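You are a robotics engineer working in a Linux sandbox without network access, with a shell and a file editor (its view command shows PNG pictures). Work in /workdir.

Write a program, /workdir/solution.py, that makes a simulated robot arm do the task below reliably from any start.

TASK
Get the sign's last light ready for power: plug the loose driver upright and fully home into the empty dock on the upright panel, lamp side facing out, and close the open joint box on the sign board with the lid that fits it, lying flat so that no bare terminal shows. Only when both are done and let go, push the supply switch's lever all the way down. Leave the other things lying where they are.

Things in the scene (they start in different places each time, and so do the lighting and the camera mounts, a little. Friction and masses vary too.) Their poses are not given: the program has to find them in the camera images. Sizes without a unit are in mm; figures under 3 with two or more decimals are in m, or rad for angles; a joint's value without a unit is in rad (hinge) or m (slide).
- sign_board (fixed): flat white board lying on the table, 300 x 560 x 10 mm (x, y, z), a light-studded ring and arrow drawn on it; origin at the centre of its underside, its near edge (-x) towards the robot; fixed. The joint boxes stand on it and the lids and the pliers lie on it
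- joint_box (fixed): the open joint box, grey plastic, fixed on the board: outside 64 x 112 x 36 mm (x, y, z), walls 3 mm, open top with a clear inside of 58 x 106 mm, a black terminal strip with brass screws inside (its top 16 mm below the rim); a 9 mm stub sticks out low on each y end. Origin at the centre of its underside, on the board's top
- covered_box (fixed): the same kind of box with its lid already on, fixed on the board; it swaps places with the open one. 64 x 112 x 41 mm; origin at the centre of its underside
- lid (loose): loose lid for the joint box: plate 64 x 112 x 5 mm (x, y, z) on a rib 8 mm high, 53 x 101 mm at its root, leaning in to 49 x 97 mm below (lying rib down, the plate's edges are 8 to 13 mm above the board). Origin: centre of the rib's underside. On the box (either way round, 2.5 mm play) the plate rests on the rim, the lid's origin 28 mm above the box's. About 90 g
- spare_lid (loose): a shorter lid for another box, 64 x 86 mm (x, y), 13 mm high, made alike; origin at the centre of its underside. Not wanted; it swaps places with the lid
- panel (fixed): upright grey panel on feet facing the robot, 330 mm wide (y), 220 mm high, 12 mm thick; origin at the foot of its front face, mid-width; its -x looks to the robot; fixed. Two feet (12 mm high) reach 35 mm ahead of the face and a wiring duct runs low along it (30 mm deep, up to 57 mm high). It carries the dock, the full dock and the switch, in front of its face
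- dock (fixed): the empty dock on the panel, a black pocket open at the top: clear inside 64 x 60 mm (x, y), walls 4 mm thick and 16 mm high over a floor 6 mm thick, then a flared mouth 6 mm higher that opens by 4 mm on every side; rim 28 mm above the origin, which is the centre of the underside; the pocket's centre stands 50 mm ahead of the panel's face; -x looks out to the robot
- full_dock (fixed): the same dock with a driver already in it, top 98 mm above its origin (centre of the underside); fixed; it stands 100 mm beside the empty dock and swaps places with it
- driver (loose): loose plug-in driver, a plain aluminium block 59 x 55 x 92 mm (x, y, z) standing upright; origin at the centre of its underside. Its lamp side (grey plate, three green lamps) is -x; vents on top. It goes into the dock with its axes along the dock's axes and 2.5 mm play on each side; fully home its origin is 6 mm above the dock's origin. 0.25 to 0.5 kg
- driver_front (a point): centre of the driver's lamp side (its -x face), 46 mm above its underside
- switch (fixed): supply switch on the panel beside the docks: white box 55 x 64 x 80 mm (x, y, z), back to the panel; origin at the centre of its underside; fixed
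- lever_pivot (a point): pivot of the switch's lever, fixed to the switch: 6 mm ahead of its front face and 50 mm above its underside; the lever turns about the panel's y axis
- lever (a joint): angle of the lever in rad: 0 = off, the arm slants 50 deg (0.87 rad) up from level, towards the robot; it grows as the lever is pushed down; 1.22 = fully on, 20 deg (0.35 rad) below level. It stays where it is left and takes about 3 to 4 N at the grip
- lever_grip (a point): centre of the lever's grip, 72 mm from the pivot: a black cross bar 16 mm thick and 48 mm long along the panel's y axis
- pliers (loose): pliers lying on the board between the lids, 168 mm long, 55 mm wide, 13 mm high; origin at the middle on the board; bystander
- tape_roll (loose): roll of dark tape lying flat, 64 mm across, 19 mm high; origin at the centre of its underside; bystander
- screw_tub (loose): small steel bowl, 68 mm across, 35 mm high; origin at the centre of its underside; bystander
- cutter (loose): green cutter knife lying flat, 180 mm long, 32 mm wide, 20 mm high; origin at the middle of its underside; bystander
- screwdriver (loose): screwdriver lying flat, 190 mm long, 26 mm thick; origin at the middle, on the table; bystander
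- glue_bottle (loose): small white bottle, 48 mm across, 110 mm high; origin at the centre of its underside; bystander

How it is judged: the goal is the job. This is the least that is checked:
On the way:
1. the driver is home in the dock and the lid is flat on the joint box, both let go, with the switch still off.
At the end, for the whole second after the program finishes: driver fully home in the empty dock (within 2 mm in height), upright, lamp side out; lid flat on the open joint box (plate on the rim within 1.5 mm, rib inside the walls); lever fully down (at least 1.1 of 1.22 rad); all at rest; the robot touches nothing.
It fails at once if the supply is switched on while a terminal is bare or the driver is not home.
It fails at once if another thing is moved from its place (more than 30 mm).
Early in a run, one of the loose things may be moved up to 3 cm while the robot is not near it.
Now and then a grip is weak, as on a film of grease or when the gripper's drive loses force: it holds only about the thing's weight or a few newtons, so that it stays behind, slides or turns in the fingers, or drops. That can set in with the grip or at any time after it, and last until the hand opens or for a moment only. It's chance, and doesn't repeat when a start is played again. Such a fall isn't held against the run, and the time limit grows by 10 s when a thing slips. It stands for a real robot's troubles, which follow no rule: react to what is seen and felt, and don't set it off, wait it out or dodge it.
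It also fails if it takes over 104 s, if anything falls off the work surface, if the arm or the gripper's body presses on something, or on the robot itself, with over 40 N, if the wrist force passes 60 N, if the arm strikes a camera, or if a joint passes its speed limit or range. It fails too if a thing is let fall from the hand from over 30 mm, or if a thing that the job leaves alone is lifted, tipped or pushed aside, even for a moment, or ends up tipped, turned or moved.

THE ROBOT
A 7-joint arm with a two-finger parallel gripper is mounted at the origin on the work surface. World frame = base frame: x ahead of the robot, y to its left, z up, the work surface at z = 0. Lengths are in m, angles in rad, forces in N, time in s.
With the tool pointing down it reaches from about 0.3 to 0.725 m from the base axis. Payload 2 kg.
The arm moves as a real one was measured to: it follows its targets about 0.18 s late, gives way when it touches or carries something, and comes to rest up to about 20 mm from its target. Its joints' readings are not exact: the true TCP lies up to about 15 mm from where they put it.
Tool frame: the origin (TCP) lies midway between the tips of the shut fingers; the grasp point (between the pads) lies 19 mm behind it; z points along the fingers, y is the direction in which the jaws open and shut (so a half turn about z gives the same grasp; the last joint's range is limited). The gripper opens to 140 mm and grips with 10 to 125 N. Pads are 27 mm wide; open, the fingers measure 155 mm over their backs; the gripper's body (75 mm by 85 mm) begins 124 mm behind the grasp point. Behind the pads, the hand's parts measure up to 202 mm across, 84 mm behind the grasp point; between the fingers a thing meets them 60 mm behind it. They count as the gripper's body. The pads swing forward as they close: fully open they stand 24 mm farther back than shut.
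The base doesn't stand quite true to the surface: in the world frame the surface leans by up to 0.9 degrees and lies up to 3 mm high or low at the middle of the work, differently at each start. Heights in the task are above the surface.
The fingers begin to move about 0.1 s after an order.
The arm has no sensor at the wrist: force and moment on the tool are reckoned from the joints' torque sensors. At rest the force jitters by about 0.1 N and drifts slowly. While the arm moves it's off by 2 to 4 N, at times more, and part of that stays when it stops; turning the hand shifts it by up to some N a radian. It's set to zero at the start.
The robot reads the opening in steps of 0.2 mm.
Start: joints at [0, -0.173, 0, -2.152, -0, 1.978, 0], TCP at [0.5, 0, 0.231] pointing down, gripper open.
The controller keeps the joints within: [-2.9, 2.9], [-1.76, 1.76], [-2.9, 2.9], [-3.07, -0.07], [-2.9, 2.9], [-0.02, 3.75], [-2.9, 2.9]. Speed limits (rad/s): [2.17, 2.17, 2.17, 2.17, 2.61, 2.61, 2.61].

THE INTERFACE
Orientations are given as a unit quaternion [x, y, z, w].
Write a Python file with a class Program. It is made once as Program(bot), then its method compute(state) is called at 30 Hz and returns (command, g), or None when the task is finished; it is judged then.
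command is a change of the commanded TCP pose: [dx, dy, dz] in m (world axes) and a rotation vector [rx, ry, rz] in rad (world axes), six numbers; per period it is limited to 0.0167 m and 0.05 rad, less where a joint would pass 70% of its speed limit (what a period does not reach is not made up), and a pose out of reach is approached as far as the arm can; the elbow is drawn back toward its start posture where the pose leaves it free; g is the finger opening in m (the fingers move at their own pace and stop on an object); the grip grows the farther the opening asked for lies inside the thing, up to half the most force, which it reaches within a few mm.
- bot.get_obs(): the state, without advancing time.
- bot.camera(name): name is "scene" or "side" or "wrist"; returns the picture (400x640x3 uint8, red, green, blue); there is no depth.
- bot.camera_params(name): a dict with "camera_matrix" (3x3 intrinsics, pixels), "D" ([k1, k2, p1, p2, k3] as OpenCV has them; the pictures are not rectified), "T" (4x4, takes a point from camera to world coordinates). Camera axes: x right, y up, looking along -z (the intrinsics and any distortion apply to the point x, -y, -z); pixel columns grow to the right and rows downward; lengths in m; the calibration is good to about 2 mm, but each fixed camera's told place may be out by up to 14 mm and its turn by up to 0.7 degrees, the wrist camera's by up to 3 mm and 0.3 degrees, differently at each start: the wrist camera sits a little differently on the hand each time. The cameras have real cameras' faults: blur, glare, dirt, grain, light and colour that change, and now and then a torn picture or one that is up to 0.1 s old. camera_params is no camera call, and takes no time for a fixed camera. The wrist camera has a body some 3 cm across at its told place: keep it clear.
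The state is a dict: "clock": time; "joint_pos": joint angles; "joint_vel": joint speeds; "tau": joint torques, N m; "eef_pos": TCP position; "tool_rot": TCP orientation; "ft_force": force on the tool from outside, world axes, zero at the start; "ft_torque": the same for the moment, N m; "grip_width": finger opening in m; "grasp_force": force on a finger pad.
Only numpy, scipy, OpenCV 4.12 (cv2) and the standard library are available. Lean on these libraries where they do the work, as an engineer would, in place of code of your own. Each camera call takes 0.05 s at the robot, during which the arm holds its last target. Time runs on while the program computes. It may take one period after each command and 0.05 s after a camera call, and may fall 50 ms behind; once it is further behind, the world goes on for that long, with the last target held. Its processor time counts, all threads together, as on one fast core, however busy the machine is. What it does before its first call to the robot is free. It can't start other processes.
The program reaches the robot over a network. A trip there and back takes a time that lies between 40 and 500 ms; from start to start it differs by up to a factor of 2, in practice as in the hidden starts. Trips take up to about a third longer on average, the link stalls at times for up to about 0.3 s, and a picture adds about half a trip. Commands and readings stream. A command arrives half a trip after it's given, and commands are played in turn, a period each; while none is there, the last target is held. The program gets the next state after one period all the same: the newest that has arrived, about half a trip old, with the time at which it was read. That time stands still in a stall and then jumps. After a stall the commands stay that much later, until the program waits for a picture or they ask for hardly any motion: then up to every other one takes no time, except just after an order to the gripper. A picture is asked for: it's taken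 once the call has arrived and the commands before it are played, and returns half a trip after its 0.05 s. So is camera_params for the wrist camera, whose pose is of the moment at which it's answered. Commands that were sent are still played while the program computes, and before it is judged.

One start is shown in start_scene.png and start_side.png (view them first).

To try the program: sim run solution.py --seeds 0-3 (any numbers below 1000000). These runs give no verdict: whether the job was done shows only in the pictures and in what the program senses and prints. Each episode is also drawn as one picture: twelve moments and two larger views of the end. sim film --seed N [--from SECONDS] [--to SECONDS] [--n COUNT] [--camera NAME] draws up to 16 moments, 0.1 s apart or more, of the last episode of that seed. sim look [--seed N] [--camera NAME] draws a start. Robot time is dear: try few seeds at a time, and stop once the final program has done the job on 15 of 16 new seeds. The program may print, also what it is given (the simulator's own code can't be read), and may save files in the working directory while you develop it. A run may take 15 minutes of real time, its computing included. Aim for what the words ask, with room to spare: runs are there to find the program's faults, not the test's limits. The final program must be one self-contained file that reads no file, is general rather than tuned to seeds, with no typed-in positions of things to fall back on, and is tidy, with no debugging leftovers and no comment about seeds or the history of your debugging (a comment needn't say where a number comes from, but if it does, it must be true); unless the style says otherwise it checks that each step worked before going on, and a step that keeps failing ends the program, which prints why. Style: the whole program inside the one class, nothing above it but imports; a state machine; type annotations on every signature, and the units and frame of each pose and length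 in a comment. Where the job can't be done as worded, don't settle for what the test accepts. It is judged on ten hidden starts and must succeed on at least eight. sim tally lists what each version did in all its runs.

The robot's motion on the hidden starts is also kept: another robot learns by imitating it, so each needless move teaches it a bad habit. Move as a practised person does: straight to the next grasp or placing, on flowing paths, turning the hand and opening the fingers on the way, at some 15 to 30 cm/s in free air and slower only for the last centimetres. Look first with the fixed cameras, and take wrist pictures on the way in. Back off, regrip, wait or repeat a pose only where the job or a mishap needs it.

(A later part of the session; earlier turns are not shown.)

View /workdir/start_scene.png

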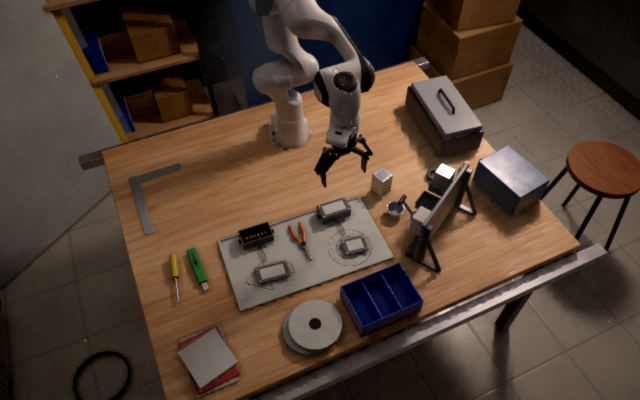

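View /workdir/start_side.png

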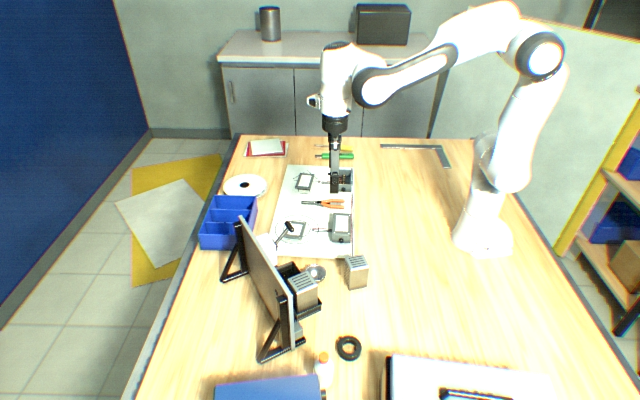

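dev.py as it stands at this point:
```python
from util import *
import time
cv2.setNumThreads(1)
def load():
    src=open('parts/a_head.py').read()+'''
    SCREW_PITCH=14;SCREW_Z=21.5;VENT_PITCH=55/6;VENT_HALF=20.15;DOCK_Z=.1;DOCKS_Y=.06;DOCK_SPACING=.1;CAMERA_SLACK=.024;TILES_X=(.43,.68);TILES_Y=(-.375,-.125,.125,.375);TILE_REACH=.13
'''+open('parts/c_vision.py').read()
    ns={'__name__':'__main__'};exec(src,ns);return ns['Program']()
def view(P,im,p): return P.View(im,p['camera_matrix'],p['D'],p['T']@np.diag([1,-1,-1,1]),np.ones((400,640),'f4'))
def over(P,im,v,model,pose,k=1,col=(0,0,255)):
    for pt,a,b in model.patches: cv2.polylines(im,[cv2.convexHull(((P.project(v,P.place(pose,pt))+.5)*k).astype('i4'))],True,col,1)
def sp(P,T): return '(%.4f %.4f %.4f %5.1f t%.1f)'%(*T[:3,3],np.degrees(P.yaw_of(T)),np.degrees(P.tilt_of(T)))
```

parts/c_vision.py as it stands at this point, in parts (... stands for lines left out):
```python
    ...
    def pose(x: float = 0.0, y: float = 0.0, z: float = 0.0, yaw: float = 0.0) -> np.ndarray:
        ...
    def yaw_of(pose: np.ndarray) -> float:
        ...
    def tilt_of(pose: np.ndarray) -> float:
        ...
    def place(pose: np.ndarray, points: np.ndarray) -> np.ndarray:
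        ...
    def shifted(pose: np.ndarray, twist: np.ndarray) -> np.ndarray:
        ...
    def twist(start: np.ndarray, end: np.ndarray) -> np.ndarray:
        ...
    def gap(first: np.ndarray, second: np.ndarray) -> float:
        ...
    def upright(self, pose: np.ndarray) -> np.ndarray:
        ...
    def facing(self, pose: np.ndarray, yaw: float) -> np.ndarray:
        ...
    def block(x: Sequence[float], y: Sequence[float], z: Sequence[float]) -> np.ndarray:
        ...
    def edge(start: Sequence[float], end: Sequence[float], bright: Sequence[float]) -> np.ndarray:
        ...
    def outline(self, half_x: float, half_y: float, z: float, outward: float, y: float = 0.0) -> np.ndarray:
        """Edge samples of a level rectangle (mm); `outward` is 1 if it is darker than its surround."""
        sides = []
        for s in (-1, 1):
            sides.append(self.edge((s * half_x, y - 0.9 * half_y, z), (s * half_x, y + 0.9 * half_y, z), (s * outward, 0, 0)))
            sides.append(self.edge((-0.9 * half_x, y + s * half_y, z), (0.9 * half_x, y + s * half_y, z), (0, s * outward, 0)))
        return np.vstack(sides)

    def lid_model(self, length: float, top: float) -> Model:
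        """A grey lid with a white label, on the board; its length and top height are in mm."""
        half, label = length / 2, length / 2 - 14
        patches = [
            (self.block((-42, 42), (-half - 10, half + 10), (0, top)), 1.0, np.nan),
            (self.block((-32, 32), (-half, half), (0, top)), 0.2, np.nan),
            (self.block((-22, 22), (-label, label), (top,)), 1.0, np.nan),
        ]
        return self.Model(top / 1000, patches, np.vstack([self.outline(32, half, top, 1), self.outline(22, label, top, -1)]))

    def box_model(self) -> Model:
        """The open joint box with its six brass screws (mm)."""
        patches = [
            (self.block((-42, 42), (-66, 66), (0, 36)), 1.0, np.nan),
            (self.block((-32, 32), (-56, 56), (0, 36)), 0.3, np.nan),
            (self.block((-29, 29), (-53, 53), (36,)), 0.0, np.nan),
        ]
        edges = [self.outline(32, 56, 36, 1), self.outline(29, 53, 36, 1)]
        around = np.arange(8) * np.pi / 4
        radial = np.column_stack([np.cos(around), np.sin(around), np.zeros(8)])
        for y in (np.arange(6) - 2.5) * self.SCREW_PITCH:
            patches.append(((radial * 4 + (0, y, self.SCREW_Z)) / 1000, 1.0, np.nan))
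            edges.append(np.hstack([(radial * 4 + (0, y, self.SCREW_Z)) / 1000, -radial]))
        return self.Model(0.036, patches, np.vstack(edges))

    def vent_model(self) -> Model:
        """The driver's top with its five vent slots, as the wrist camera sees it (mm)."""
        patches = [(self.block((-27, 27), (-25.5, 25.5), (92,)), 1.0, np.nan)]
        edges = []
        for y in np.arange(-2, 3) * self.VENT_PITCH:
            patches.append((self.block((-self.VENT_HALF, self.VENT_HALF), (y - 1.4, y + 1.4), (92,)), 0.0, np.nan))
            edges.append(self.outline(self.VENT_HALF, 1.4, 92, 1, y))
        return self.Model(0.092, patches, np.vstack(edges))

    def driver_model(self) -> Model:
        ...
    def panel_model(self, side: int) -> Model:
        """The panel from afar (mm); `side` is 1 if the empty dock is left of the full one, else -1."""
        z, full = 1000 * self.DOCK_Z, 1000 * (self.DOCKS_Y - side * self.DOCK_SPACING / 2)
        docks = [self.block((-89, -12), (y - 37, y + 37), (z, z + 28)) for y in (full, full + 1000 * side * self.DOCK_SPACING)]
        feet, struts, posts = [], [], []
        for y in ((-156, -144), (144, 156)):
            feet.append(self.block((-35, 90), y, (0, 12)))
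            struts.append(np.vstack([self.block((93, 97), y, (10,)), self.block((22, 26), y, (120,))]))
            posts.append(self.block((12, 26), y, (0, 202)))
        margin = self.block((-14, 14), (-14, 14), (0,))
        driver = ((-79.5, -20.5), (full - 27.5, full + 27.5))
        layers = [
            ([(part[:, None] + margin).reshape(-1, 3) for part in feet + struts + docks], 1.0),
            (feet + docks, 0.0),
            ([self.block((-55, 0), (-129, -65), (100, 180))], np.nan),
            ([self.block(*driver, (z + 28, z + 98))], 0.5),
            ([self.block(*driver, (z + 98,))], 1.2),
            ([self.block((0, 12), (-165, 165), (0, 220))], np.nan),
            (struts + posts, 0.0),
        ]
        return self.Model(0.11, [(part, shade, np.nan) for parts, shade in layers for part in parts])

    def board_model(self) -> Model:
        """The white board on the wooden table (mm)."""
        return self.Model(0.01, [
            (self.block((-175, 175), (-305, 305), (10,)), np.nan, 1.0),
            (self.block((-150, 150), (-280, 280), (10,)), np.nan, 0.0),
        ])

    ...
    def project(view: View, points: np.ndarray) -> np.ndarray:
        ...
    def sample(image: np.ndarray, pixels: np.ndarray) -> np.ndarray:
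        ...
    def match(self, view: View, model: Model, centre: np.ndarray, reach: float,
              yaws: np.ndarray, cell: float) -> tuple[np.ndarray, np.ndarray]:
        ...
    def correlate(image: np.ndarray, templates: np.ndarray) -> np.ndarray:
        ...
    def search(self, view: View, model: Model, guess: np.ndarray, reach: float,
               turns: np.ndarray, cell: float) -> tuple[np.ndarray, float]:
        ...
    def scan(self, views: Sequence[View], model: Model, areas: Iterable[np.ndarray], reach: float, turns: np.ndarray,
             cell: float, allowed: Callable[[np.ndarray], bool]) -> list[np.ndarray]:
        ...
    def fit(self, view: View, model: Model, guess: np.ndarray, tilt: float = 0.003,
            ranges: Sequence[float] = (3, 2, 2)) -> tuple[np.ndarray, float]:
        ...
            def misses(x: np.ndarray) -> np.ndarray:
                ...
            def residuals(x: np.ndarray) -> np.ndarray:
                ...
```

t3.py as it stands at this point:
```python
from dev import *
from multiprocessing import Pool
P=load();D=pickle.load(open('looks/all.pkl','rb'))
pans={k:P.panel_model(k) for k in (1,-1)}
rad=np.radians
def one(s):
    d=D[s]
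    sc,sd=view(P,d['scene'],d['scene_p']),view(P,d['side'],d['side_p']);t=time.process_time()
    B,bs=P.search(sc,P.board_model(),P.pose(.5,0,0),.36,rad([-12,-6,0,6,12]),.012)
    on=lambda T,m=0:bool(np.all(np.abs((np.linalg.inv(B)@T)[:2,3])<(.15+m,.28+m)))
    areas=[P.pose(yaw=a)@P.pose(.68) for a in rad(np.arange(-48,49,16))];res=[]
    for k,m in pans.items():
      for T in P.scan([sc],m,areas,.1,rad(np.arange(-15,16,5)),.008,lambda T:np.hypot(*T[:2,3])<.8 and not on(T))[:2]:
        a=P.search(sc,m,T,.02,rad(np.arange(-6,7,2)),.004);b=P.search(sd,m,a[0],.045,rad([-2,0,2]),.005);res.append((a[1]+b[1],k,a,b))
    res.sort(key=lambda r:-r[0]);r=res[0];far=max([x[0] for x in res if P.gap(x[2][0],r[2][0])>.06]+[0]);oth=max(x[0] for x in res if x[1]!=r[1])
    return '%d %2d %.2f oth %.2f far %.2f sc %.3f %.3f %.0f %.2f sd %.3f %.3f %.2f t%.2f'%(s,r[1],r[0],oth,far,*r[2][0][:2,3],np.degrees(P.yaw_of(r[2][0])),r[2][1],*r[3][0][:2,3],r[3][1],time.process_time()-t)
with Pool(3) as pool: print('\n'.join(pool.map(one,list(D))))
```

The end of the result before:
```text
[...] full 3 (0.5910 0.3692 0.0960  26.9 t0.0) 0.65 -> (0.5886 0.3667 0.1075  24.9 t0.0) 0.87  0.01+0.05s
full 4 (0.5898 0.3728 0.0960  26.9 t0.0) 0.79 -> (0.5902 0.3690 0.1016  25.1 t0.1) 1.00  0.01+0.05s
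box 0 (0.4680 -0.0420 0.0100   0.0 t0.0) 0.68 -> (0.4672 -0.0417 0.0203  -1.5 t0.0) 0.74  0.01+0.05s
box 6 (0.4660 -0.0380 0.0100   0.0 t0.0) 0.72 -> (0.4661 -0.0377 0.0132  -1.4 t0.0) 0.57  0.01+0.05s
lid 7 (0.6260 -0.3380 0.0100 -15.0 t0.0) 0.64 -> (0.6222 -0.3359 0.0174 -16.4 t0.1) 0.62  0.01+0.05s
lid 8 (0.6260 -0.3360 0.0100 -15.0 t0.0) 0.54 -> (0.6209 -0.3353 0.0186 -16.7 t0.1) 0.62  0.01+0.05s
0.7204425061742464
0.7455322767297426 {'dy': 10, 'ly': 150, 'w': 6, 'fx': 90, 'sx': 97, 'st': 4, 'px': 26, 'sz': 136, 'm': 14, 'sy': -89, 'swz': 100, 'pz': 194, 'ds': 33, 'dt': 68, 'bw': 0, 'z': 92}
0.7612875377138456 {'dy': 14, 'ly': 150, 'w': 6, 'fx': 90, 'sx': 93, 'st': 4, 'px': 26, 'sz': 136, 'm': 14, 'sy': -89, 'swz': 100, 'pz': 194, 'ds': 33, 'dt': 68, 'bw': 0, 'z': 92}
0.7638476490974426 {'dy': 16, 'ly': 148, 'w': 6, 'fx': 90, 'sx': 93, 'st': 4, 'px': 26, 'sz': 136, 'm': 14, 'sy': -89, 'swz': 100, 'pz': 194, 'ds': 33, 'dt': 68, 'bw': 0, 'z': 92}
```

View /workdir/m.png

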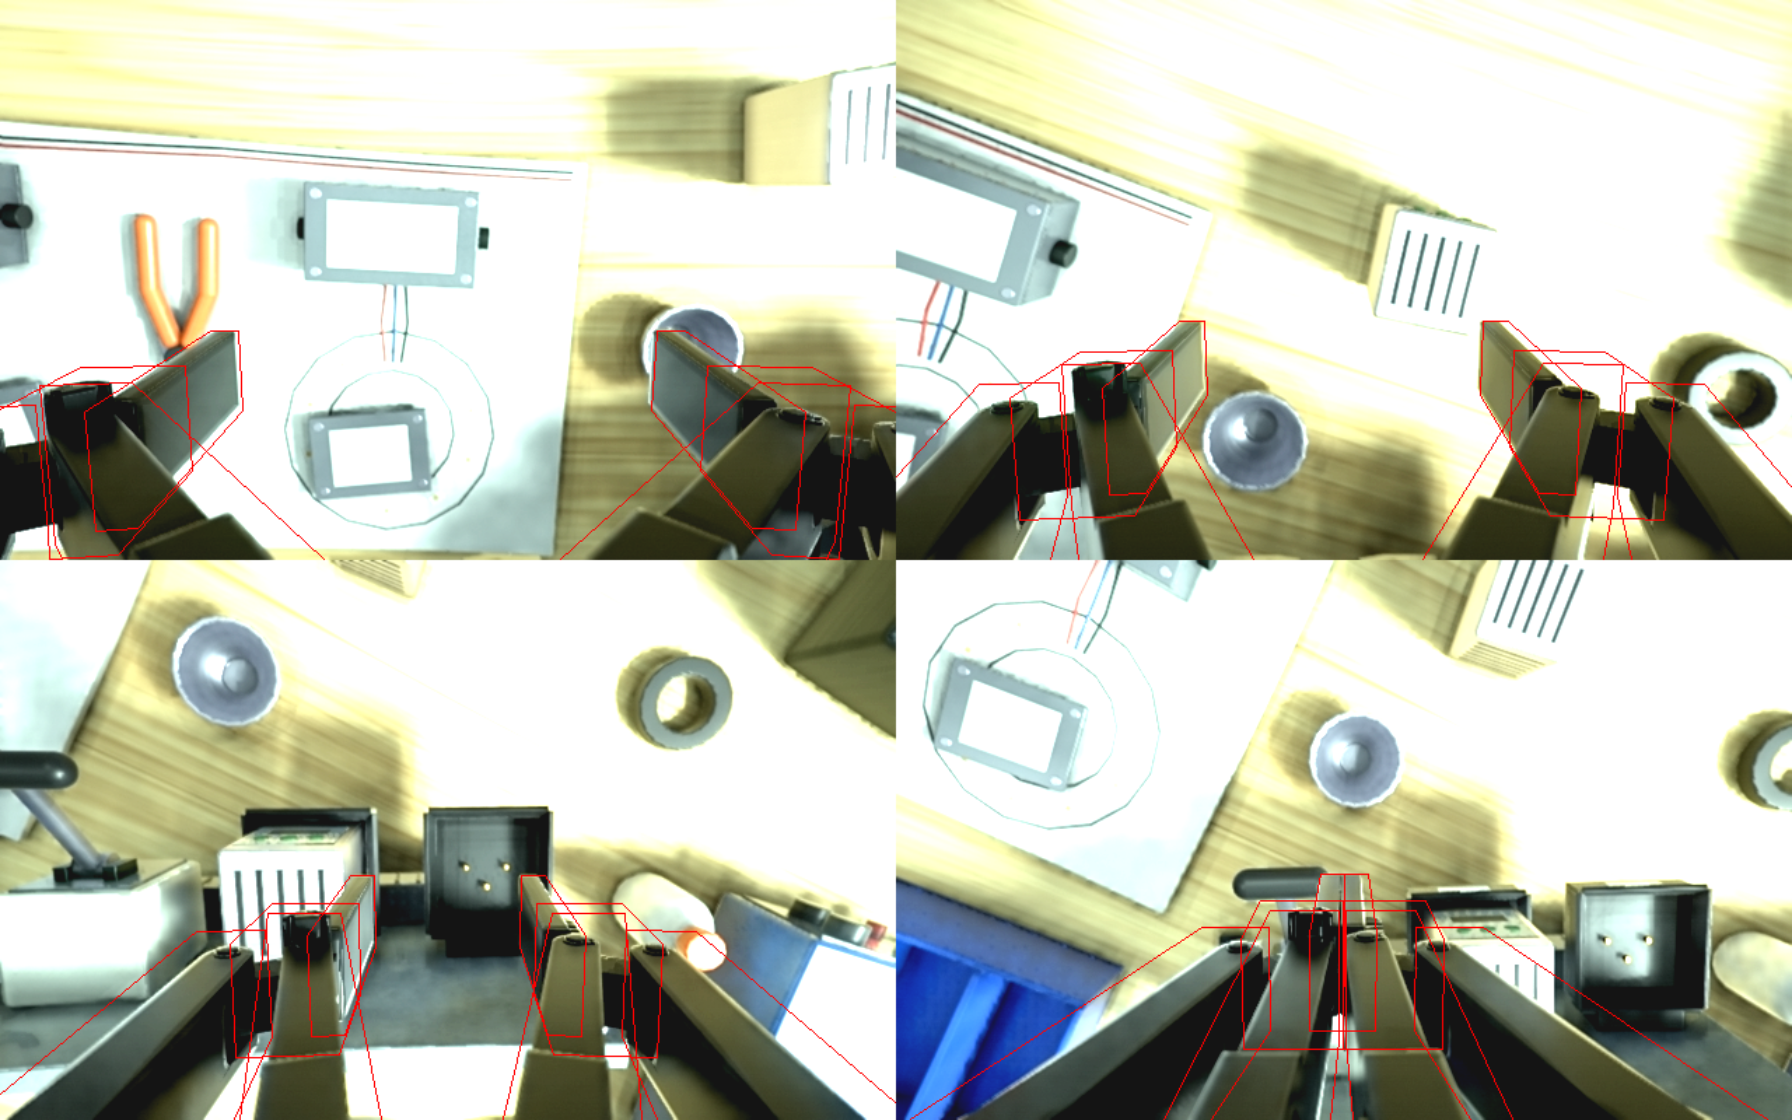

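```bash
cd /workdir; cat > parts/b_init.py <<'E'
    @dataclass
    class Job:
        """A loose thing that has to be put into its seat."""

        name: str
        model: "Program.Model"
        body: np.ndarray  # corners, own frame
        width: float  # between the pads
        opening: float  # of the jaws, to take it and to let it go
        weight: float
        grip: np.ndarray  # hand in the thing's frame when it is gripped
        peek: np.ndarray  # hand in the thing's frame for the picture before gripping
        standoff: np.ndarray  # thing in the seat's frame for the picture before seating
        lift: float  # straight up before it is carried
        depth: float  # how far it goes into its seat
        cell: float  # spacing of the search grid in wrist pictures
        share: float  # least share of its edges that a fit has to find
        pose: np.ndarray | None = None  # where it was last seen lying
        seat: np.ndarray | None = None  # where it belongs
        held: np.ndarray | None = None  # in the hand's frame, while it is held

    PERIOD = 1 / 30
    FAST, NEAR, SLOW = 0.25, 0.14, 0.045  # m/s: free air, closing in, last centimetres
    TURN_RATE = 1.0  # rad/s
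    BLEND = 11  # periods over which corners, starts and stops are rounded off
    PRESS = 0.005  # how far past its seat a thing is pushed, for the arm gives way
    BUMP = 16.0  # a change of force that stops a move
    ATTEMPTS = 4  # failures of one step that end the program

    # The arm: modified Denavit-Hartenberg rows (a, d, alpha), and the flange and TCP beyond the last joint.
    LINKS = ((0, 0.333, 0), (0, 0, -np.pi / 2), (0, 0.316, np.pi / 2), (0.0825, 0, np.pi / 2),
             (-0.0825, 0.384, -np.pi / 2), (0, 0, np.pi / 2), (0.088, 0, np.pi / 2))
    FLANGE, TCP = 0.107, 0.351
    # How it follows its targets, fitted to recorded free moves.
    JOINT_STIFFNESS = np.diag([58.0, 44, 73, 37, 51, 37, 15])  # N m/rad
    FLANGE_STIFFNESS = np.diag([490.0] * 3 + [13.8] * 3)  # N/m, N m/rad
    FRICTION = 0.9 * np.array([0.37, 1.39, 0.48, 1.26, 1.13, 0.72, 0.5])  # N m
    SAG_TORQUE = np.array([0, 0.69, 0, -0.47, 0, -0.59, 0])  # N m
    SAG_FORCE = 4.5
    ELBOW_PULL = 0.021  # share of the third joint's angle taken back per period
    ARM_LAG = 0.24  # from command to reading, besides the network

    # The panel, in its own frame.
    DOCK_X, DOCKS_Y, DOCK_Z = -0.05, 0.065, 0.095  # midway between the two docks' origins
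    DOCK_SPACING = 0.1
    PIVOT = (-0.061, -0.085, 0.15)
    LEVER_ARM, LEVER_OFF, LEVER_ON, BAR_RADIUS = 0.072, 0.87, -0.35, 0.008  # angles are up from level
    BOARD_TOP = 0.01
    CAMERA_SLACK = 0.024  # how far the two fixed cameras may disagree
    FLIP = np.diag([1.0, -1, -1, 1])  # half turn about x: tool to hand, camera to OpenCV's camera

    def __init__(self, bot: Any) -> None:
        self.bot = bot
        self.box, self.bar = self.box_model(), self.bar_model()
        self.lid = self.Job(
            name="lid", model=self.lid_model(), body=self.block((-32, 32), (-56, 56), (8, 13)),
            width=0.112, opening=0.136, weight=0.9, grip=self.pose(z=0.0045 - self.setback(0.112)),
            peek=self.pose(z=0.055), standoff=self.pose(x=0.065, z=0.04), lift=0.025, depth=0.008,
            cell=0.002, share=0.45)
        self.driver = self.Job(
            name="driver", model=self.vent_model(), body=self.block((-29.5, 29.5), (-27.5, 27.5), (0, 92)),
            width=0.055, opening=0.09, weight=3.7, grip=self.pose(z=0.05),
            peek=self.pose(x=-0.025, z=0.135), standoff=self.pose(x=-0.02, z=0.065), lift=0.06, depth=0.022,
            cell=0.0012, share=0.7)
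        self.job = self.lid
        self.panel = np.eye(4)
        self.side = 1  # 1 if the empty dock is left of the full one, else -1
        self.lever = np.eye(4)  # pivot, with the panel's axes
        self.disagreements: list[np.ndarray] = []  # wrist camera minus scene camera, world x and y
        self.failures: dict[str, int] = {}

        self.state: dict[str, Any] = bot.get_obs()
        self.goal = self.hand()  # where the hand is meant to be
        self.sent = self.hand()  # where the arm has been told to put it
        self.trail = [self.goal]  # the goals of the latest periods
        self.bias = np.zeros(6)  # learned offset of the command, world axes
        self.drag = np.zeros(7)  # which way each joint is being pulled, -1 to 1
        self.load = 0.0
        self.jaws = 0.14
        self.lag = 0  # periods from a command to its reading
        self.wrist: dict[str, np.ndarray] = {}  # calibration, with "T" in the hand's frame
        self.steps = self.run()

    def compute(self, state: dict[str, Any]) -> tuple[np.ndarray, float] | None:
        self.state = state
        return next(self.steps, None)

E
cat > parts/b_states.py <<'E'
    # -------------------------------------------------------------------- states

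    def run(self) -> Steps:
        states = {"survey": self.survey, "sight": self.sight, "grasp": self.grasp, "carry": self.carry,
                  "seat": self.seat, "check": self.check, "recover": self.recover, "switch": self.switch}
        name = "survey"
        while name in states:
            name = yield from states[name]()
        print("Done: the box is closed, the driver is home and the supply is on." if name == "done" else "Gave up.")

    def retry(self, trouble: str, state: str) -> str:
        """Report a failed step; returns the state that deals with it, unless it keeps failing."""
        self.failures[trouble] = self.failures.get(trouble, 0) + 1
        print(f"{self.state['clock']:.1f} s: {trouble} ({self.failures[trouble]} of {self.ATTEMPTS})")
        return state if self.failures[trouble] < self.ATTEMPTS else "failed"

    def survey(self) -> Steps:
        """Find everything roughly with the two fixed cameras."""
        scene, side = self.fixed_view("scene"), self.fixed_view("side")
        before = self.state["clock"]
        self.wrist = dict(self.bot.camera_params("wrist"))
        self.state = self.bot.get_obs()
        self.wrist["T"] = np.linalg.inv(self.hand()) @ self.wrist["T"] @ self.FLIP
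        self.lag = round((np.clip(self.state["clock"] - before, 0.04, 0.5) + self.ARM_LAG) / self.PERIOD)
        missing = self.find_layout(scene, side)
        if missing:
            yield from self.hold(3)
            return self.retry(f"the fixed cameras do not show the {missing}", "survey")
        return "sight"

    def sight(self) -> Steps:
        """Go to just above the thing and find it exactly with the wrist camera."""
        job = self.job
        self.jaws = job.opening
        yield from self.travel([(job.pose @ job.peek, self.FAST)])
        view = yield from self.look()
        pose = self.locate(view, job, [job.pose], 0.06, np.radians(np.arange(-25, 26, 5)))
        if pose is None:
            return self.retry(f"the {job.name} is not where it was seen", "recover")
        if len(self.failures) == 0:
            self.disagreements.append((pose - job.pose)[:2, 3])
        job.pose = pose
        return "grasp"

    def grasp(self) -> Steps:
        """Lower the open jaws round the thing and close them."""
        job = self.job
        target = job.pose @ job.grip
        clear = job.model.level - job.grip[2, 3] - self.setback(job.opening) + 0.01
        legs = [(target @ self.pose(z=max(clear, 0.022)), self.NEAR), (target @ self.pose(z=0.012), self.NEAR), (target, self.SLOW)]
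        if not (yield from self.travel(legs)) or not (yield from self.arrive(0.002, 0.006)):
            return self.retry(f"the hand is blocked on its way to the {job.name}", "recover")
        self.jaws = job.width - 0.01
        yield from self.hold(self.lag + 20, lambda: self.state["grasp_force"] > 20 and self.gripping())
        if not self.gripping():
            return self.retry(f"the jaws have missed the {job.name}", "recover")
        job.held, self.load = np.linalg.inv(job.grip), job.weight
        if job is self.driver and len(self.disagreements) == 3:
            job.seat[:2, 3] += np.median(self.disagreements, axis=0)
            self.disagreements.clear()
        return "carry"

    def carry(self) -> Steps:
        """Bring the thing to just before its seat and measure both in one picture."""
        job = self.job
        standoff = job.seat @ job.standoff @ job.grip
        legs = [(standoff, self.FAST)]
        if self.goal[2, 3] < standoff[2, 3] - 0.02 or self.gap(self.goal, standoff) > 0.05:
            rise = job.lift if self.gap(self.goal, job.seat) > 0.09 else standoff[2, 3] - self.goal[2, 3]
            legs.insert(0, (self.shifted(self.goal, np.array([0, 0, max(rise, job.depth), 0, 0, 0])), self.NEAR))
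        arrived = yield from self.travel(legs)
        if not self.gripping():
            return self.retry(f"the {job.name} has slipped out of the hand", "recover")
        if not arrived:
            return self.retry(f"the {job.name} has bumped into something", "carry")
        view = yield from self.look()
        if not self.measure_held(view):
            return self.retry(f"the {job.name} cannot be made out in the hand", "carry")
        self.hide(view, self.place(self.hand() @ job.held, job.body))
        seat = self.measure_box(view) if job is self.lid else self.measure_dock(view)
        if seat is None:
            return self.retry(f"the {job.name}'s seat cannot be made out", "carry")
        job.seat = seat
        return "seat"

    def seat(self) -> Steps:
        """Lower the thing into its seat, and let go once it is felt to be down."""
        job = self.job
        target = job.seat @ np.linalg.inv(job.held)

        def above(height: float) -> np.ndarray:
            return self.pose(z=height) @ target

        legs = [(above(job.depth + 0.018), self.NEAR), (above(-self.PRESS), self.SLOW)]
        yield from self.travel(legs, touch=target[2, 3] + job.depth + 0.002)
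        yield from self.hold(self.lag + 2, learn=False)
        if not self.gripping():
            job.pose = job.seat
            return self.retry(f"the {job.name} has slipped out of the hand", "check")
        if self.hand()[2, 3] - target[2, 3] > 0.006:
            return self.retry(f"the {job.name} has caught on the rim", "carry")
        return "check"

    def check(self) -> Steps:
        """Let go, draw back and see that the thing lies in its seat."""
        job = self.job
        job.held, self.load, self.jaws = None, 0.0, job.opening
        yield from self.hold(6, learn=False)
        if job is self.lid:
            legs = [(job.seat @ job.peek, self.NEAR)]
        else:
            vantage = self.panel @ self.pose(self.DOCK_X - 0.01, self.DOCKS_Y - self.DOCK_SPACING / 2, self.DOCK_Z + 0.145)
            legs = [(job.seat @ self.pose(z=0.11), self.NEAR), (vantage, self.FAST)]
        yield from self.travel(legs, guarded=False)
        for _ in range(2):
            view = yield from self.look()
            pose = self.locate(view, job, [job.seat], 0.008, np.radians([-3, 0, 3]), tilt=0.05)
            if pose is not None and self.seated(pose):
                break
        else:
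            job.pose = job.seat
            return self.retry(f"the {job.name} does not lie in its seat", "recover")
        if job is self.lid:
            self.job = self.driver
            return "sight"
        self.measure_lever(view)
        return "switch"

    def recover(self) -> Steps:
        return "failed"
        yield

    def switch(self) -> Steps:
        """Push the lever down along its arc with the tips of the shut fingers."""
        self.jaws = 0.0

        def on_bar(angle: float, height: float = 0.0) -> np.ndarray:
            return self.lever @ self.pose(x=-self.LEVER_ARM * np.cos(angle) - 0.002,
                                          z=self.LEVER_ARM * np.sin(angle) + self.BAR_RADIUS + height)

        legs = [(on_bar(self.LEVER_OFF, 0.025), self.NEAR)]
        legs += [(on_bar(angle), 0.08) for angle in np.linspace(self.LEVER_OFF, self.LEVER_ON, 8)]
        legs.append((on_bar(self.LEVER_ON, -0.012), self.SLOW))
        free = self.state["ft_force"][2]
        yield from self.travel(legs, touch=on_bar(self.LEVER_OFF, 0.005)[2, 3])
        yield from self.hold(self.lag + 2, learn=False)
        short = self.hand()[2, 3] - on_bar(self.LEVER_ON)[2, 3]
        down = abs(short) < 0.007 and self.state["ft_force"][2] - free > 5.0
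        yield from self.travel([(on_bar(self.LEVER_ON, 0.04) if down else legs[0][0], self.NEAR)], guarded=False)
        yield from self.hold(6)
        return "done" if down else self.retry("the lever was not felt to reach its stop", "switch")

    # -------------------------------------------------------------- measurements

    def find_layout(self, scene: View, side: View) -> str | None:
        """Set the rough poses of all that matters; returns the name of what is not found."""
        board, score = self.search(scene, self.board_model(), self.pose(x=0.5), 0.36, np.radians(np.arange(-12, 13, 6)), 0.012)
        if score < 0.45:
            return "board"

        def on_board(pose: np.ndarray) -> bool:
            return bool(np.all(np.abs((np.linalg.inv(board) @ pose)[:2, 3]) < (0.15, 0.28)))

        def on_table(limit: float) -> Callable[[np.ndarray], bool]:
            return lambda pose: np.hypot(*pose[:2, 3]) < limit and not on_board(pose)

        def arc(radius: float, count: int) -> list[np.ndarray]:
            return [self.pose(yaw=bearing) @ self.pose(x=radius) for bearing in np.radians(np.linspace(-48, 48, count))]

        halves = [board @ self.pose(y=y, z=self.BOARD_TOP) for y in (-0.13, 0.13)]
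        found = {}
        for name, model, views, areas, reach, turns, cell, allowed in (
            ("lid", self.lid.model, [scene], halves, 0.13, np.arange(-90, 90, 15), 0.004, on_board),
            ("joint box", self.box, [scene], halves, 0.13, [0], 0.004, on_board),
            ("driver", self.driver_model(), [scene, side], arc(0.5, 4), 0.18, [-30, 0, 30], 0.007, on_table(0.73)),
        ):
            poses = self.scan(views, model, areas, reach, np.radians(turns), cell, allowed)
            found[name], score = self.climb(scene, model, poses[0], 0.003) if poses else (None, 0.0)
            if score < (0.45 if name == "driver" else 0.58):
                return name

        options = []
        panels = {sign: self.panel_model(sign) for sign in (1, -1)}
        for sign, model in panels.items():
            for pose in self.scan([scene], model, arc(0.68, 7), 0.1, np.radians(np.arange(-15, 16, 5)), 0.008, on_table(0.8))[:2]:
                pose, score = self.climb(scene, model, pose, 0.004)
                options.append((score + self.search(side, model, pose, 0.04, np.radians([-2, 0, 2]), 0.005)[1], sign, pose))
        score, self.side, self.panel = max(options, key=lambda option: option[0], default=(0.0, 1, None))
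        if score < 0.9:
            return "panel"

        self.lid.pose = self.facing(found["lid"], self.yaw_of(board))
        self.lid.seat = found["joint box"] @ self.pose(z=0.028)
        self.driver.pose = found["driver"]
        self.driver.seat = self.panel @ self.dock(self.side)
        return None

    def dock(self, side: int) -> np.ndarray:
        """A driver at home in the left (1) or right (-1) dock, in the panel's frame."""
        return self.pose(self.DOCK_X, self.DOCKS_Y + side * self.DOCK_SPACING / 2, self.DOCK_Z + 0.006)

    def locate(self, view: View, job: Job, guesses: Iterable[np.ndarray], reach: float, turns: np.ndarray,
               tilt: float = 0.003) -> np.ndarray | None:
        """The pose of a lid or driver near the first of the guesses that leads to a good fit."""
        for guess in guesses:
            pose, score = self.search(view, job.model, guess, reach, turns, job.cell)
            pose, share = self.fit(view, job.model, pose, tilt)
            if share >= job.share:
                return pose
        return None

    def measure_held(self, view: View) -> bool:
        """Update how the thing sits in the hand."""
        job, hand = self.job, self.hand()
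        guesses = [hand @ job.held @ self.pose(z=-slid) for slid in (0.0, 0.012, 0.024)]
        pose = self.locate(view, job, guesses, 0.015, np.radians([-3, 0, 3]), tilt=0.1)
        if pose is None:
            return False
        held = np.linalg.inv(hand) @ pose
        if self.tilt_of(held) < 0.06:  # within the error of the fit: it is still level
            top = self.pose(z=job.model.level)
            held = self.upright(held @ top) @ np.linalg.inv(top)
        job.held = held
        return True

    def measure_box(self, view: View) -> np.ndarray | None:
        """The lid's seat on the open box."""
        guess = self.lid.seat @ self.pose(z=-0.028)
        pose, _ = self.search(view, self.box, guess, 0.05, np.radians([-6, -3, 0, 3, 6]), 0.0015)
        pose, share = self.fit(view, self.box, pose)
        if share < 0.45:
            return None
        self.disagreements.append((pose - guess)[:2, 3])
        return self.upright(pose @ self.pose(z=0.028))

    def measure_dock(self, view: View) -> np.ndarray | None:
        """The driver's seat in the empty dock, from the vents of the driver in the full one."""
        guess = self.driver.seat @ self.pose(y=-self.side * self.DOCK_SPACING)
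        pose = self.locate(view, self.driver, [guess], 0.04, np.radians(np.arange(-8, 9, 4)))
        if pose is None:
            return None
        self.panel = self.upright(pose) @ np.linalg.inv(self.dock(-self.side))
        return self.panel @ self.dock(self.side)

    def measure_lever(self, view: View) -> None:
        """Place the lever's pivot on the panel, and correct it by the look of the grip bar."""
        arm = self.pose(x=-self.LEVER_ARM * np.cos(self.LEVER_OFF), z=self.LEVER_ARM * np.sin(self.LEVER_OFF))
        self.lever = self.panel @ self.pose(*self.PIVOT)
        pose, score = self.search(view, self.bar, self.lever @ arm, 0.02, np.zeros(1), 0.001)
        if score > 0.5:
            self.lever = pose @ np.linalg.inv(arm)

    def seated(self, pose: np.ndarray) -> bool:
        """Whether the thing, seen at this pose, lies in its seat."""
        top = self.pose(z=self.job.model.level)
        error = np.linalg.inv(self.job.seat @ top) @ pose @ top
        return bool(np.all(np.abs(error[:3, 3]) < 0.0065) and self.tilt_of(error) < 0.06)

E
cat > parts/d_motion.py <<'E'
    # ------------------------------------------------------------------- cameras

    def fixed_view(self, name: str) -> View:
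        rgb, params = self.bot.camera(name), self.bot.camera_params(name)
        self.state = self.bot.get_obs()
        return self.View(rgb, params["camera_matrix"], params["D"], params["T"] @ self.FLIP, np.ones(rgb.shape[:2], np.float32))

    def look(self) -> Steps:
        """Let the arm catch up and take a wrist picture; returns the view."""
        yield from self.hold(6)
        rgb = self.bot.camera("wrist")
        self.state = self.bot.get_obs()
        hand, width = self.hand(), self.state["grip_width"]
        self.trail = [self.goal]
        view = self.View(rgb, self.wrist["camera_matrix"], self.wrist["D"], hand @ self.wrist["T"], np.ones(rgb.shape[:2], np.float32))
        half, tip = 500 * width, 1000 * self.setback(width)
        for s in (-1, 1):  # pad, inner link and outer link of each finger: mm, hand frame
            for x, near, far in ((14, (half, half + 9, tip), (half, half + 9, tip + 68)),
                                 (18, (half + 5, half + 19, tip + 64), (9, 22, 165)),
                                 (14, (half + 18, half + 36, tip + 68), (38, 58, 165))):
                ends = [self.block((-x, x), (s * inner, s * outer), (z,)) for inner, outer, z in (near, far)]
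                self.hide(view, self.place(hand, np.vstack(ends)))
        return view

    def hide(self, view: View, points: np.ndarray) -> None:
        """Mark the part of the picture that is covered by the hull of some world points."""
        cv2.fillConvexPoly(view.clear, cv2.convexHull(self.project(view, points).astype(np.int32)), 0.0)

    # -------------------------------------------------------------------- motion

    def hand(self) -> np.ndarray:
        """The hand's pose by the latest readings."""
        pose = self.pose(*self.state["eef_pos"])
        pose[:3, :3] = Rotation.from_quat(self.state["tool_rot"]).as_matrix()
        return pose @ self.FLIP

    @staticmethod
    def setback(width: float) -> float:
        """How far behind the TCP the fingertips are at an opening; they swing on 100 mm links."""
        return float(0.1 * (np.cos(0.049) - np.cos(np.arcsin(width / 0.2 - 0.049))))

    def gripping(self) -> bool:
        return abs(self.state["grip_width"] - self.job.width) < 0.005

    def travel(self, legs: Sequence[tuple[np.ndarray, float]], touch: float = -1.0, guarded: bool = True) -> Steps:
        """Move through (pose, speed) legs on one flowing path; returns whether the end was reached.

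        Contact is expected below the world height `touch`. A guarded move stops
        when the hand bumps into something or loses what it holds.
        """
        start, force = self.goal, self.state["ft_force"]
        knots = np.array([np.zeros(6)] + [self.twist(start, pose) for pose, _ in legs])
        spans = np.diff(knots, axis=0)
        times = np.maximum(np.linalg.norm(spans[:, :3], axis=1) / [speed for _, speed in legs],
                           np.linalg.norm(spans[:, 3:], axis=1) / self.TURN_RATE)
        if times.sum() < self.PERIOD / 10:
            return True
        ticks = np.concatenate([[0], np.cumsum(times + 1e-6)]) / self.PERIOD
        window = np.hanning(self.BLEND + 2)[1:-1]
        periods = np.arange(2 - self.BLEND, np.ceil(ticks[-1]) + self.BLEND)
        path = [np.convolve(np.interp(periods, ticks, axis), window / window.sum(), "valid") for axis in knots.T]
        for twist in np.transpose(path):
            yield self.command(self.shifted(start, twist), learn=self.hand()[2, 3] > touch and guarded)
            lost = self.job.held is not None and not self.gripping()
            if guarded and lost:
                return False
            if guarded and np.linalg.norm(self.state["ft_force"] - force) > self.BUMP:
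                yield from self.travel([(self.pose(*self.hand()[:3, 3], self.yaw_of(self.goal)), self.NEAR)], guarded=False)
                return False
        return True

    def hold(self, periods: int, until: Callable[[], bool] | None = None, learn: bool = True) -> Steps:
        """Keep the goal for some periods, or until a condition is met."""
        for _ in range(periods):
            if until is not None and until():
                return
            yield self.command(self.goal, learn)

    def arrive(self, wanted: float, allowed: float) -> Steps:
        """Wait for the hand to get within `wanted` of its goal; returns whether it is within `allowed`."""
        def error() -> float:
            return float(np.linalg.norm(self.twist(self.hand(), self.goal)[:3]))

        yield from self.hold(self.lag + 15, lambda: error() < wanted)
        return error() < allowed

    def command(self, goal: np.ndarray, learn: bool) -> tuple[np.ndarray, float]:
        """One period's command, leading the goal by as much as friction and weight hold the arm back.

        If `learn`, what error remains against the goals of one lag ago is integrated.
        """
        change = np.zeros(6)
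        if learn:
            later, due, earlier = (self.trail[max(len(self.trail) - self.lag + i, 0)] for i in (3, 0, -3))
            velocity = self.twist(earlier, later) / (6 * self.PERIOD)
            error = self.twist(self.hand(), due)
            along = velocity[:3] / np.hypot(np.linalg.norm(velocity[:3]), 0.02)
            error[:3] -= along * (along @ error[:3])  # along the path the error is mostly timing
            speed = np.linalg.norm(velocity[:3]) + 0.1 * np.linalg.norm(velocity[3:])
            change = 0.9 * self.PERIOD * error / (1 + (speed / 0.1) ** 2)
            self.bias = np.clip(self.bias + change, -0.03, 0.03)

        joints = self.state["joint_pos"]
        at_tcp, at_flange = self.jacobians(joints)
        elbow = -self.ELBOW_PULL * joints[2] * np.eye(7)[2]
        motion = elbow + np.linalg.pinv(at_tcp) @ (self.twist(self.goal, goal) + change - at_tcp @ elbow)
        self.drag = np.clip(self.drag + np.clip(motion / 0.002, -0.3, 0.3), -1, 1)
        torque = self.FRICTION * self.drag + self.SAG_TORQUE + at_flange[2] * (self.SAG_FORCE + self.load)
        lead = at_tcp @ np.linalg.solve(self.JOINT_STIFFNESS + at_flange.T @ self.FLANGE_STIFFNESS @ at_flange, torque)

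        step = self.twist(self.sent, self.shifted(goal, self.bias + lead))
        step /= max(1.0, np.linalg.norm(step[:3]) / 0.012, np.linalg.norm(step[3:]) / 0.045)
        self.sent = self.shifted(self.sent, step)
        self.goal, self.trail = goal, self.trail[-60:] + [goal]
        return step, self.jaws

    def jacobians(self, joints: np.ndarray) -> tuple[np.ndarray, np.ndarray]:
        """The arm's Jacobians at the TCP and at the flange, in world axes."""
        frame, frames = np.eye(4), []
        for (a, d, alpha), angle in zip(self.LINKS, joints):
            frame = frame @ self.shifted(np.eye(4), np.array([a, 0, 0, alpha, 0, 0])) @ self.pose(z=d, yaw=angle)
            frames.append(frame)
        axes, origins = np.array(frames)[:, :3, 2], np.array(frames)[:, :3, 3]
        at_tcp, at_flange = (np.vstack([np.cross(axes, origins[-1] + length * axes[-1] - origins).T, axes.T])
                             for length in (self.TCP, self.FLANGE))
        return at_tcp, at_flange
E
python3 - <<'E'
s=open('parts/c_vision.py').read()
a=s.index("    def lid_model(");b=s.index("    def box_model(")
s=s[:a]+'''    def lid_model(self) -> Model:
        """The grey lid with its white label, on the white board (mm)."""
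        patches = [
            (self.block((-42, 42), (-66, 66), (0, 13)), 1.0, np.nan),
            (self.block((-32, 32), (-56, 56), (0, 13)), 0.2, np.nan),
            (self.block((-22, 22), (-42, 42), (13,)), 1.0, np.nan),
        ]
        return self.Model(0.013, patches, np.vstack([self.outline(32, 56, 13, 1), self.outline(22, 42, 13, -1)]))

'''+s[b:]
s=s.replace("(np.arange(6) - 2.5) * self.SCREW_PITCH","np.arange(-35, 36, 14)").replace("self.SCREW_Z","21.5").replace("np.arange(-2, 3) * self.VENT_PITCH","np.arange(-2, 3) * 55 / 6").replace("(-self.VENT_HALF, self.VENT_HALF)","(-20.15, 20.15)").replace("self.VENT_HALF","20.15")
s=s.replace("((-156, -144), (144, 156))","((-155, -143), (143, 155))").replace("(93, 97), y, (10,)","(89, 93), y, (10,)").replace("y, (120,)","y, (136,)").replace("(0, 202)","(0, 195)").replace("(-129, -65)","(-119, -55)").replace("(z + 28, z + 98))], 0.5","(z + 28, z + 98))], 0.65").replace("], 1.2)","], 1.3)")
s=s.replace('''    def board_model(''','''    def bar_model(self) -> Model:
        """The lever's black grip bar from above (mm)."""
        around = np.linspace(0, 2 * np.pi, 16, endpoint=False)
        ring = np.column_stack([np.cos(around), np.sin(around), np.zeros(16)])
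        return self.Model(0.0, [(np.vstack([radius * ring + (0, y, 0) for y in (-16, 16)]) / 1000, shade, np.nan)
                                for radius, shade in ((13, 1.0), (8, 0.0))])

    def board_model(''')
s=s.replace('''    def scan(''','''    def climb(self, view: View, model: Model, pose: np.ndarray, cell: float) -> tuple[np.ndarray, float]:
        """Search again and again from the best pose so far, until the score stops growing."""
        score = -1.0
        while True:
            nearby, better = self.search(view, model, pose, 5 * cell, np.radians([-6, -2, 0, 2, 6]), cell)
            if better < score + 0.005:
                return pose, score
            pose, score = nearby, better

    def scan(''')
open('parts/c_vision.py','w').write(s)
E
cat > wrap.py <<'E'


import pickle, time, os
_Base = Program
class Program(_Base):
    def __init__(s, bot):
        s.log=[]; s.pics=[]; s.name='?'; s.fn='data/r_%d.pkl'%(time.time()*1000%1e9); s.dead=False
        print('LOG', s.fn)
        super().__init__(bot)
        for n in ('survey','sight','grasp','carry','seat','check','recover','switch','stand','turn'):
            if hasattr(s,n): setattr(s,n,s._wrap(n,getattr(s,n)))
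    def _wrap(s,n,f):
        def g():
            s.name=n+':'+s.job.name
            r=yield from f()
            if n in ('seat','switch'):
                lo=min(s.log[-60:],key=lambda l:l['hand'][2,3]); ref=s.job.seat@np.linalg.inv(s._held) if n=='seat' else s.lever
                print('   %s end err mm'%n,np.round((np.linalg.inv(ref)@lo['hand'])[:3,3]*1e3,1),'F',np.round(lo['st']['ft_force'],1))
            if n=='carry' and s.job.held is not None: s._held=s.job.held
            s._save()
            return r
        return g
    def _save(s):
        if s.name.startswith('switch') or s.dead: pickle.dump((s.log,s.pics),open(s.fn,'wb'))
    def _sp(s,T): return '(%.1f %.1f %.1f y%.1f t%.1f)'%(*(T[:3,3]*1e3),np.degrees(s.yaw_of(T)),np.degrees(s.tilt_of(T)))
    def fit(s,view,model,guess,*a,**k):
        r=super().fit(view,model,guess,*a,**k)
        s.pics[-1]['fits'].append((model.edges,r[0],r[1],model.level))
        print('%5.1f %s fit n%d'%(s.state['clock'],s.name,len(model.edges)),s._sp(r[0]),'sh %.2f'%r[1],'inhand',s._sp(np.linalg.inv(s.hand())@r[0]))
        return r
    def find_layout(s,a,b):
        r=super().find_layout(a,b)
        if not r: print('lag',s.lag,'lid',s._sp(s.lid.pose),'box',s._sp(s.lid.seat),'drv',s._sp(s.driver.pose),'dock',s._sp(s.driver.seat),s.side)
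        return r
    def measure_lever(s,v):
        r=super().measure_lever(v); print('   lever in panel',s._sp(np.linalg.inv(s.panel)@s.lever)); return r
    def fixed_view(s,n):
        v=super().fixed_view(n); s.pics.append(dict(cam=n,v=dict(vars(v)),t=s.state['clock'],name=s.name,fits=[])); return v
    def look(s,*a,**k):
        v=yield from super().look(*a,**k)
        s.pics.append(dict(cam='wrist',v=dict(vars(v)),t=s.state['clock'],name=s.name,fits=[],hand=s.hand(),goal=s.goal,st=s.state,i=len(s.log)))
        return v
    def compute(s,st):
        try: r=super().compute(st)
        except Exception:
            s.dead=True; s._save(); raise
        s.log.append(dict(st=st,goal=s.goal,sent=s.sent,hand=s.hand(),bias=s.bias,name=s.name,g=s.jaws))
        if r is None or len(s.log)%900==0: s.dead=True; s._save(); s.dead=False
        return r
E
cat > build.sh <<'E'
cd /workdir; cat parts/a_head.py parts/b_init.py parts/b_states.py parts/c_vision.py parts/d_motion.py > solution.py; cat solution.py wrap.py > devsol.py
E
sh build.sh
python3 - <<'E'
s=open('/workdir/dev.py').read();a=s.index('def load');b=s.index('def view')
s=s[:a]+'''class Bot:
    def get_obs(s): return pickle.load(open('data/s0_0.pkl','rb'))['st']
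def load():
    import solution;return solution.Program(Bot())
'''+s[b:];open('/workdir/dev.py','w').write(s)
E
cat > t3.py <<'E'
from dev import *
from multiprocessing import Pool
P=load();D=pickle.load(open('looks/all.pkl','rb'))
def one(s):
    d=D[s];sc,sd=view(P,d['scene'],d['scene_p']),view(P,d['side'],d['side_p']);t=time.process_time()
    r=P.find_layout(sc,sd);t=time.process_time()-t
    if r: return f'{s} missing {r}'
    m=[[P.search(v,P.panel_model(k*P.side),P.panel,.03,np.radians([-2,0,2]),.005)[1] for k in (1,-1)] for v in (sc,sd)]
    f=lambda T:'%.3f %.3f %3.0f'%(*T[:2,3],np.degrees(P.yaw_of(T)))
    return f'{s} {f(P.lid.pose)} | {f(P.lid.seat)} | {f(P.driver.pose)} | {f(P.panel)} {P.side:2} {np.round(m,2).ravel()} {t:.2f}'
with Pool(3) as pool: print('\n'.join(pool.map(one,list(D))))
E
OMP_NUM_THREADS=1 python3 t3.py
```

```text
100 0.636 -0.021  15 | 0.485 -0.022  -2 | 0.436 0.288  16 | 0.702 0.299  26  1 [0.66 0.38 0.66 0.55] 0.42
101 0.615 -0.315  -2 | 0.476 -0.334   2 | 0.432 0.222   4 | 0.701 0.304  32  1 [0.74 0.43 0.73 0.62] 0.28
102 0.604 -0.026  13 | 0.460 -0.329  -2 | 0.408 0.208  16 | 0.690 0.291  28 -1 [0.78 0.52 0.73 0.66] 0.35
103 0.595 -0.015  -6 | 0.456 -0.042   2 | 0.414 0.205  44 | 0.685 0.296  24 -1 [0.76 0.5  0.65 0.39] 0.29
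104 0.624 -0.346  -8 | 0.472 -0.017  -2 | 0.425 0.295  16 | 0.694 0.295  30 -1 [0.78 0.46 0.76 0.66] 0.41
105 0.620 -0.014  -2 | 0.468 -0.318   2 | 0.436 0.288  12 | 0.685 0.300  27  1 [0.76 0.53 0.76 0.52] 0.30
106 0.619 -0.042   8 | 0.473 -0.046  -2 | 0.440 0.204   6 | 0.673 0.300  32  1 [0.74 0.48 0.77 0.45] 0.27
107 0.616 -0.323  -4 | 0.464 -0.327   2 | 0.422 0.246  16 | 0.702 0.303  26  1 [0.69 0.39 0.64 0.51] 0.37
108 0.612 -0.307  -6 | 0.464 -0.322   2 | 0.409 0.253  24 | 0.694 0.303  28  1 [0.8  0.48 0.8  0.5 ] 0.68
109 0.608 -0.314  15 | 0.468 -0.019  -2 | 0.419 0.263  20 | 0.681 0.296  29 -1 [0.78 0.55 0.73 0.57] 0.54
110 0.628 -0.022  -2 | 0.461 -0.026   2 | 0.447 0.211  48 | 0.690 0.299  31  1 [0.75 0.49 0.77 0.6 ] 0.33
111 0.611 -0.346  -6 | 0.456 -0.039   2 | 0.429 0.288  24 | 0.702 0.295  26 -1 [0.77 0.51 0.6  0.6 ] 0.32
112 0.609 -0.306 -13 | 0.453 -0.014  -2 | 0.454 0.302  12 | 0.681 0.296  29 -1 [0.75 0.46 0.64 0.56] 0.32
113 0.616 -0.046  13 | 0.445 -0.334   2 | 0.415 0.242  20 | 0.685 0.300  29  1 [0.73 0.47 0.77 0.56] 0.28
114 0.616 -0.350  13 | 0.464 -0.034   2 | 0.409 0.267  12 | 0.681 0.304  24  1 [0.67 0.49 0.67 0.39] 0.26
115 0.627 -0.006   6 | 0.465 -0.326   2 | 0.415 0.229  16 | 0.681 0.292  24 -1 [0.8  0.5  0.76 0.61] 0.30
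116 0.628 -0.345  17 | 0.456 -0.322   2 | 0.416 0.243  40 | 0.677 0.296  27  1 [0.77 0.56 0.8  0.45] 0.45
117 0.631 -0.323   6 | 0.460 -0.334  -2 | 0.412 0.284  24 | 0.686 0.291  24 -1 [0.77 0.51 0.68 0.61] 0.29
118 0.619 -0.326   0 | 0.464 -0.310  -2 | 0.449 0.257   4 | 0.685 0.300  24 -1 [0.75 0.5  0.64 0.6 ] 0.26
119 0.624 -0.035 -17 | 0.480 -0.026  -2 | 0.415 0.225   6 | 0.694 0.303  31  1 [0.69 0.47 0.72 0.55] 0.31
120 0.620 -0.342   2 | 0.468 -0.038   2 | 0.443 0.257  42 | 0.694 0.303  30  1 [0.76 0.45 0.81 0.58] 0.31
121 0.616 -0.322   9 | 0.460 -0.338   2 | 0.446 0.303  10 | 0.694 0.299  24 -1 [0.74 0.43 0.65 0.48] 0.26
122 0.628 -0.054  -9 | 0.476 -0.034  -2 | 0.422 0.218  12 | 0.694 0.295  24 -1 [0.74 0.45 0.76 0.59] 0.27
123 0.608 -0.337  13 | 0.464 -0.334  -2 | 0.418 0.275  10 | 0.673 0.296  32  1 [0.49 0.46 0.62 0.31] 0.32
124 0.624 -0.035   8 | 0.465 -0.018   2 | 0.450 0.211  10 | 0.689 0.292  29 -1 [0.66 0.33 0.73 0.56] 0.31
125 0.616 -0.022  -9 | 0.460 -0.330  -2 | 0.415 0.239   6 | 0.677 0.308  32 -1 [0.74 0.47 0.73 0.63] 0.30
126 0.616 -0.338 -13 | 0.440 -0.027   2 | 0.416 0.246  30 | 0.690 0.295  31  1 [0.74 0.44 0.65 0.55] 0.38
127 0.596 -0.042   6 | 0.440 -0.042   4 | 0.433 0.211  20 | 0.685 0.304  29  1 [0.67 0.54 0.77 0.39] 0.31
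128 0.612 -0.038  15 | 0.460 -0.030  -2 | 0.457 0.187  40 | 0.682 0.299  28  1 [0.63 0.26 0.71 0.48] 0.38
129 0.604 -0.046  13 | 0.468 -0.342   2 | 0.416 0.257  12 | 0.694 0.291  28 -1 [0.75 0.47 0.58 0.55] 0.30
130 0.607 -0.322   0 | 0.465 -0.038  -2 | 0.412 0.225  12 | 0.686 0.287  30  1 [0.73 0.44 0.75 0.57] 0.30
131 0.616 -0.030  15 | 0.464 -0.018  -2 | 0.433 0.253  12 | 0.686 0.303  31  1 [0.73 0.51 0.64 0.29] 0.30
132 0.628 -0.318   9 | 0.456 -0.022   2 | 0.443 0.229  40 | 0.690 0.299  26  1 [0.76 0.5  0.8  0.52] 0.30
133 0.620 -0.046   9 | 0.472 -0.326   2 | 0.415 0.267  40 | 0.698 0.291  33  1 [0.72 0.51 0.6  0.38] 0.43
134 0.623 -0.042  -4 | 0.464 -0.026   2 | 0.411 0.271  10 | 0.689 0.308  29  1 [0.77 0.5  0.79 0.43] 0.53
135 0.612 -0.042  17 | 0.449 -0.042   2 | 0.454 0.274  24 | 0.665 0.288  37  1 [0.44 0.27 0.66 0.46] 0.46
136 0.608 -0.034   6 | 0.448 -0.334  -2 | 0.423 0.298  16 | 0.689 0.304  28  1 [0.63 0.32 0.76 0.53] 0.31
137 0.624 -0.355   8 | 0.464 -0.038   2 | 0.447 0.302   0 | 0.689 0.288  32 -1 [0.64 0.43 0.7  0.54] 0.27
138 0.623 -0.322  -2 | 0.464 -0.322   2 | 0.450 0.295  24 | 0.702 0.303  26  1 [0.73 0.49 0.66 0.52] 0.27
139 0.620 -0.350   2 | 0.457 -0.318  -2 | 0.422 0.221  44 | 0.702 0.303  33  1 [0.72 0.37 0.77 0.54] 0.40
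140 0.612 -0.330 -15 | 0.469 -0.022  -2 | 0.437 0.232  36 | 0.685 0.296  29 -1 [0.77 0.53 0.61 0.36] 0.49
141 0.616 0.002  -9 | 0.460 -0.310  -2 | 0.418 0.211  22 | 0.689 0.296  27 -1 [0.73 0.45 0.59 0.46] 0.49
142 missing panel
143 0.612 -0.019   8 | 0.460 -0.325   2 | 0.407 0.180  -8 | 0.689 0.308  28 -1 [0.53 0.36 0.67 0.55] 0.45
144 0.619 -0.034   9 | 0.460 -0.338  -2 | 0.447 0.274  20 | 0.693 0.300  31 -1 [0.74 0.48 0.73 0.48] 0.49
145 0.616 -0.030   2 | 0.456 -0.326  -2 | 0.419 0.246  46 | 0.812 0.040  19  1 [0.56 0.36 0.37 0.3 ] 0.48
146 0.631 -0.035   2 | 0.460 -0.331  -2 | 0.428 0.229  28 | 0.690 0.291  33  1 [0.75 0.41 0.75 0.42] 0.37
147 0.612 -0.350 -15 | 0.472 -0.026   2 | 0.451 0.305  16 | 0.681 0.300  30 -1 [0.71 0.48 0.77 0.48] 0.29
```

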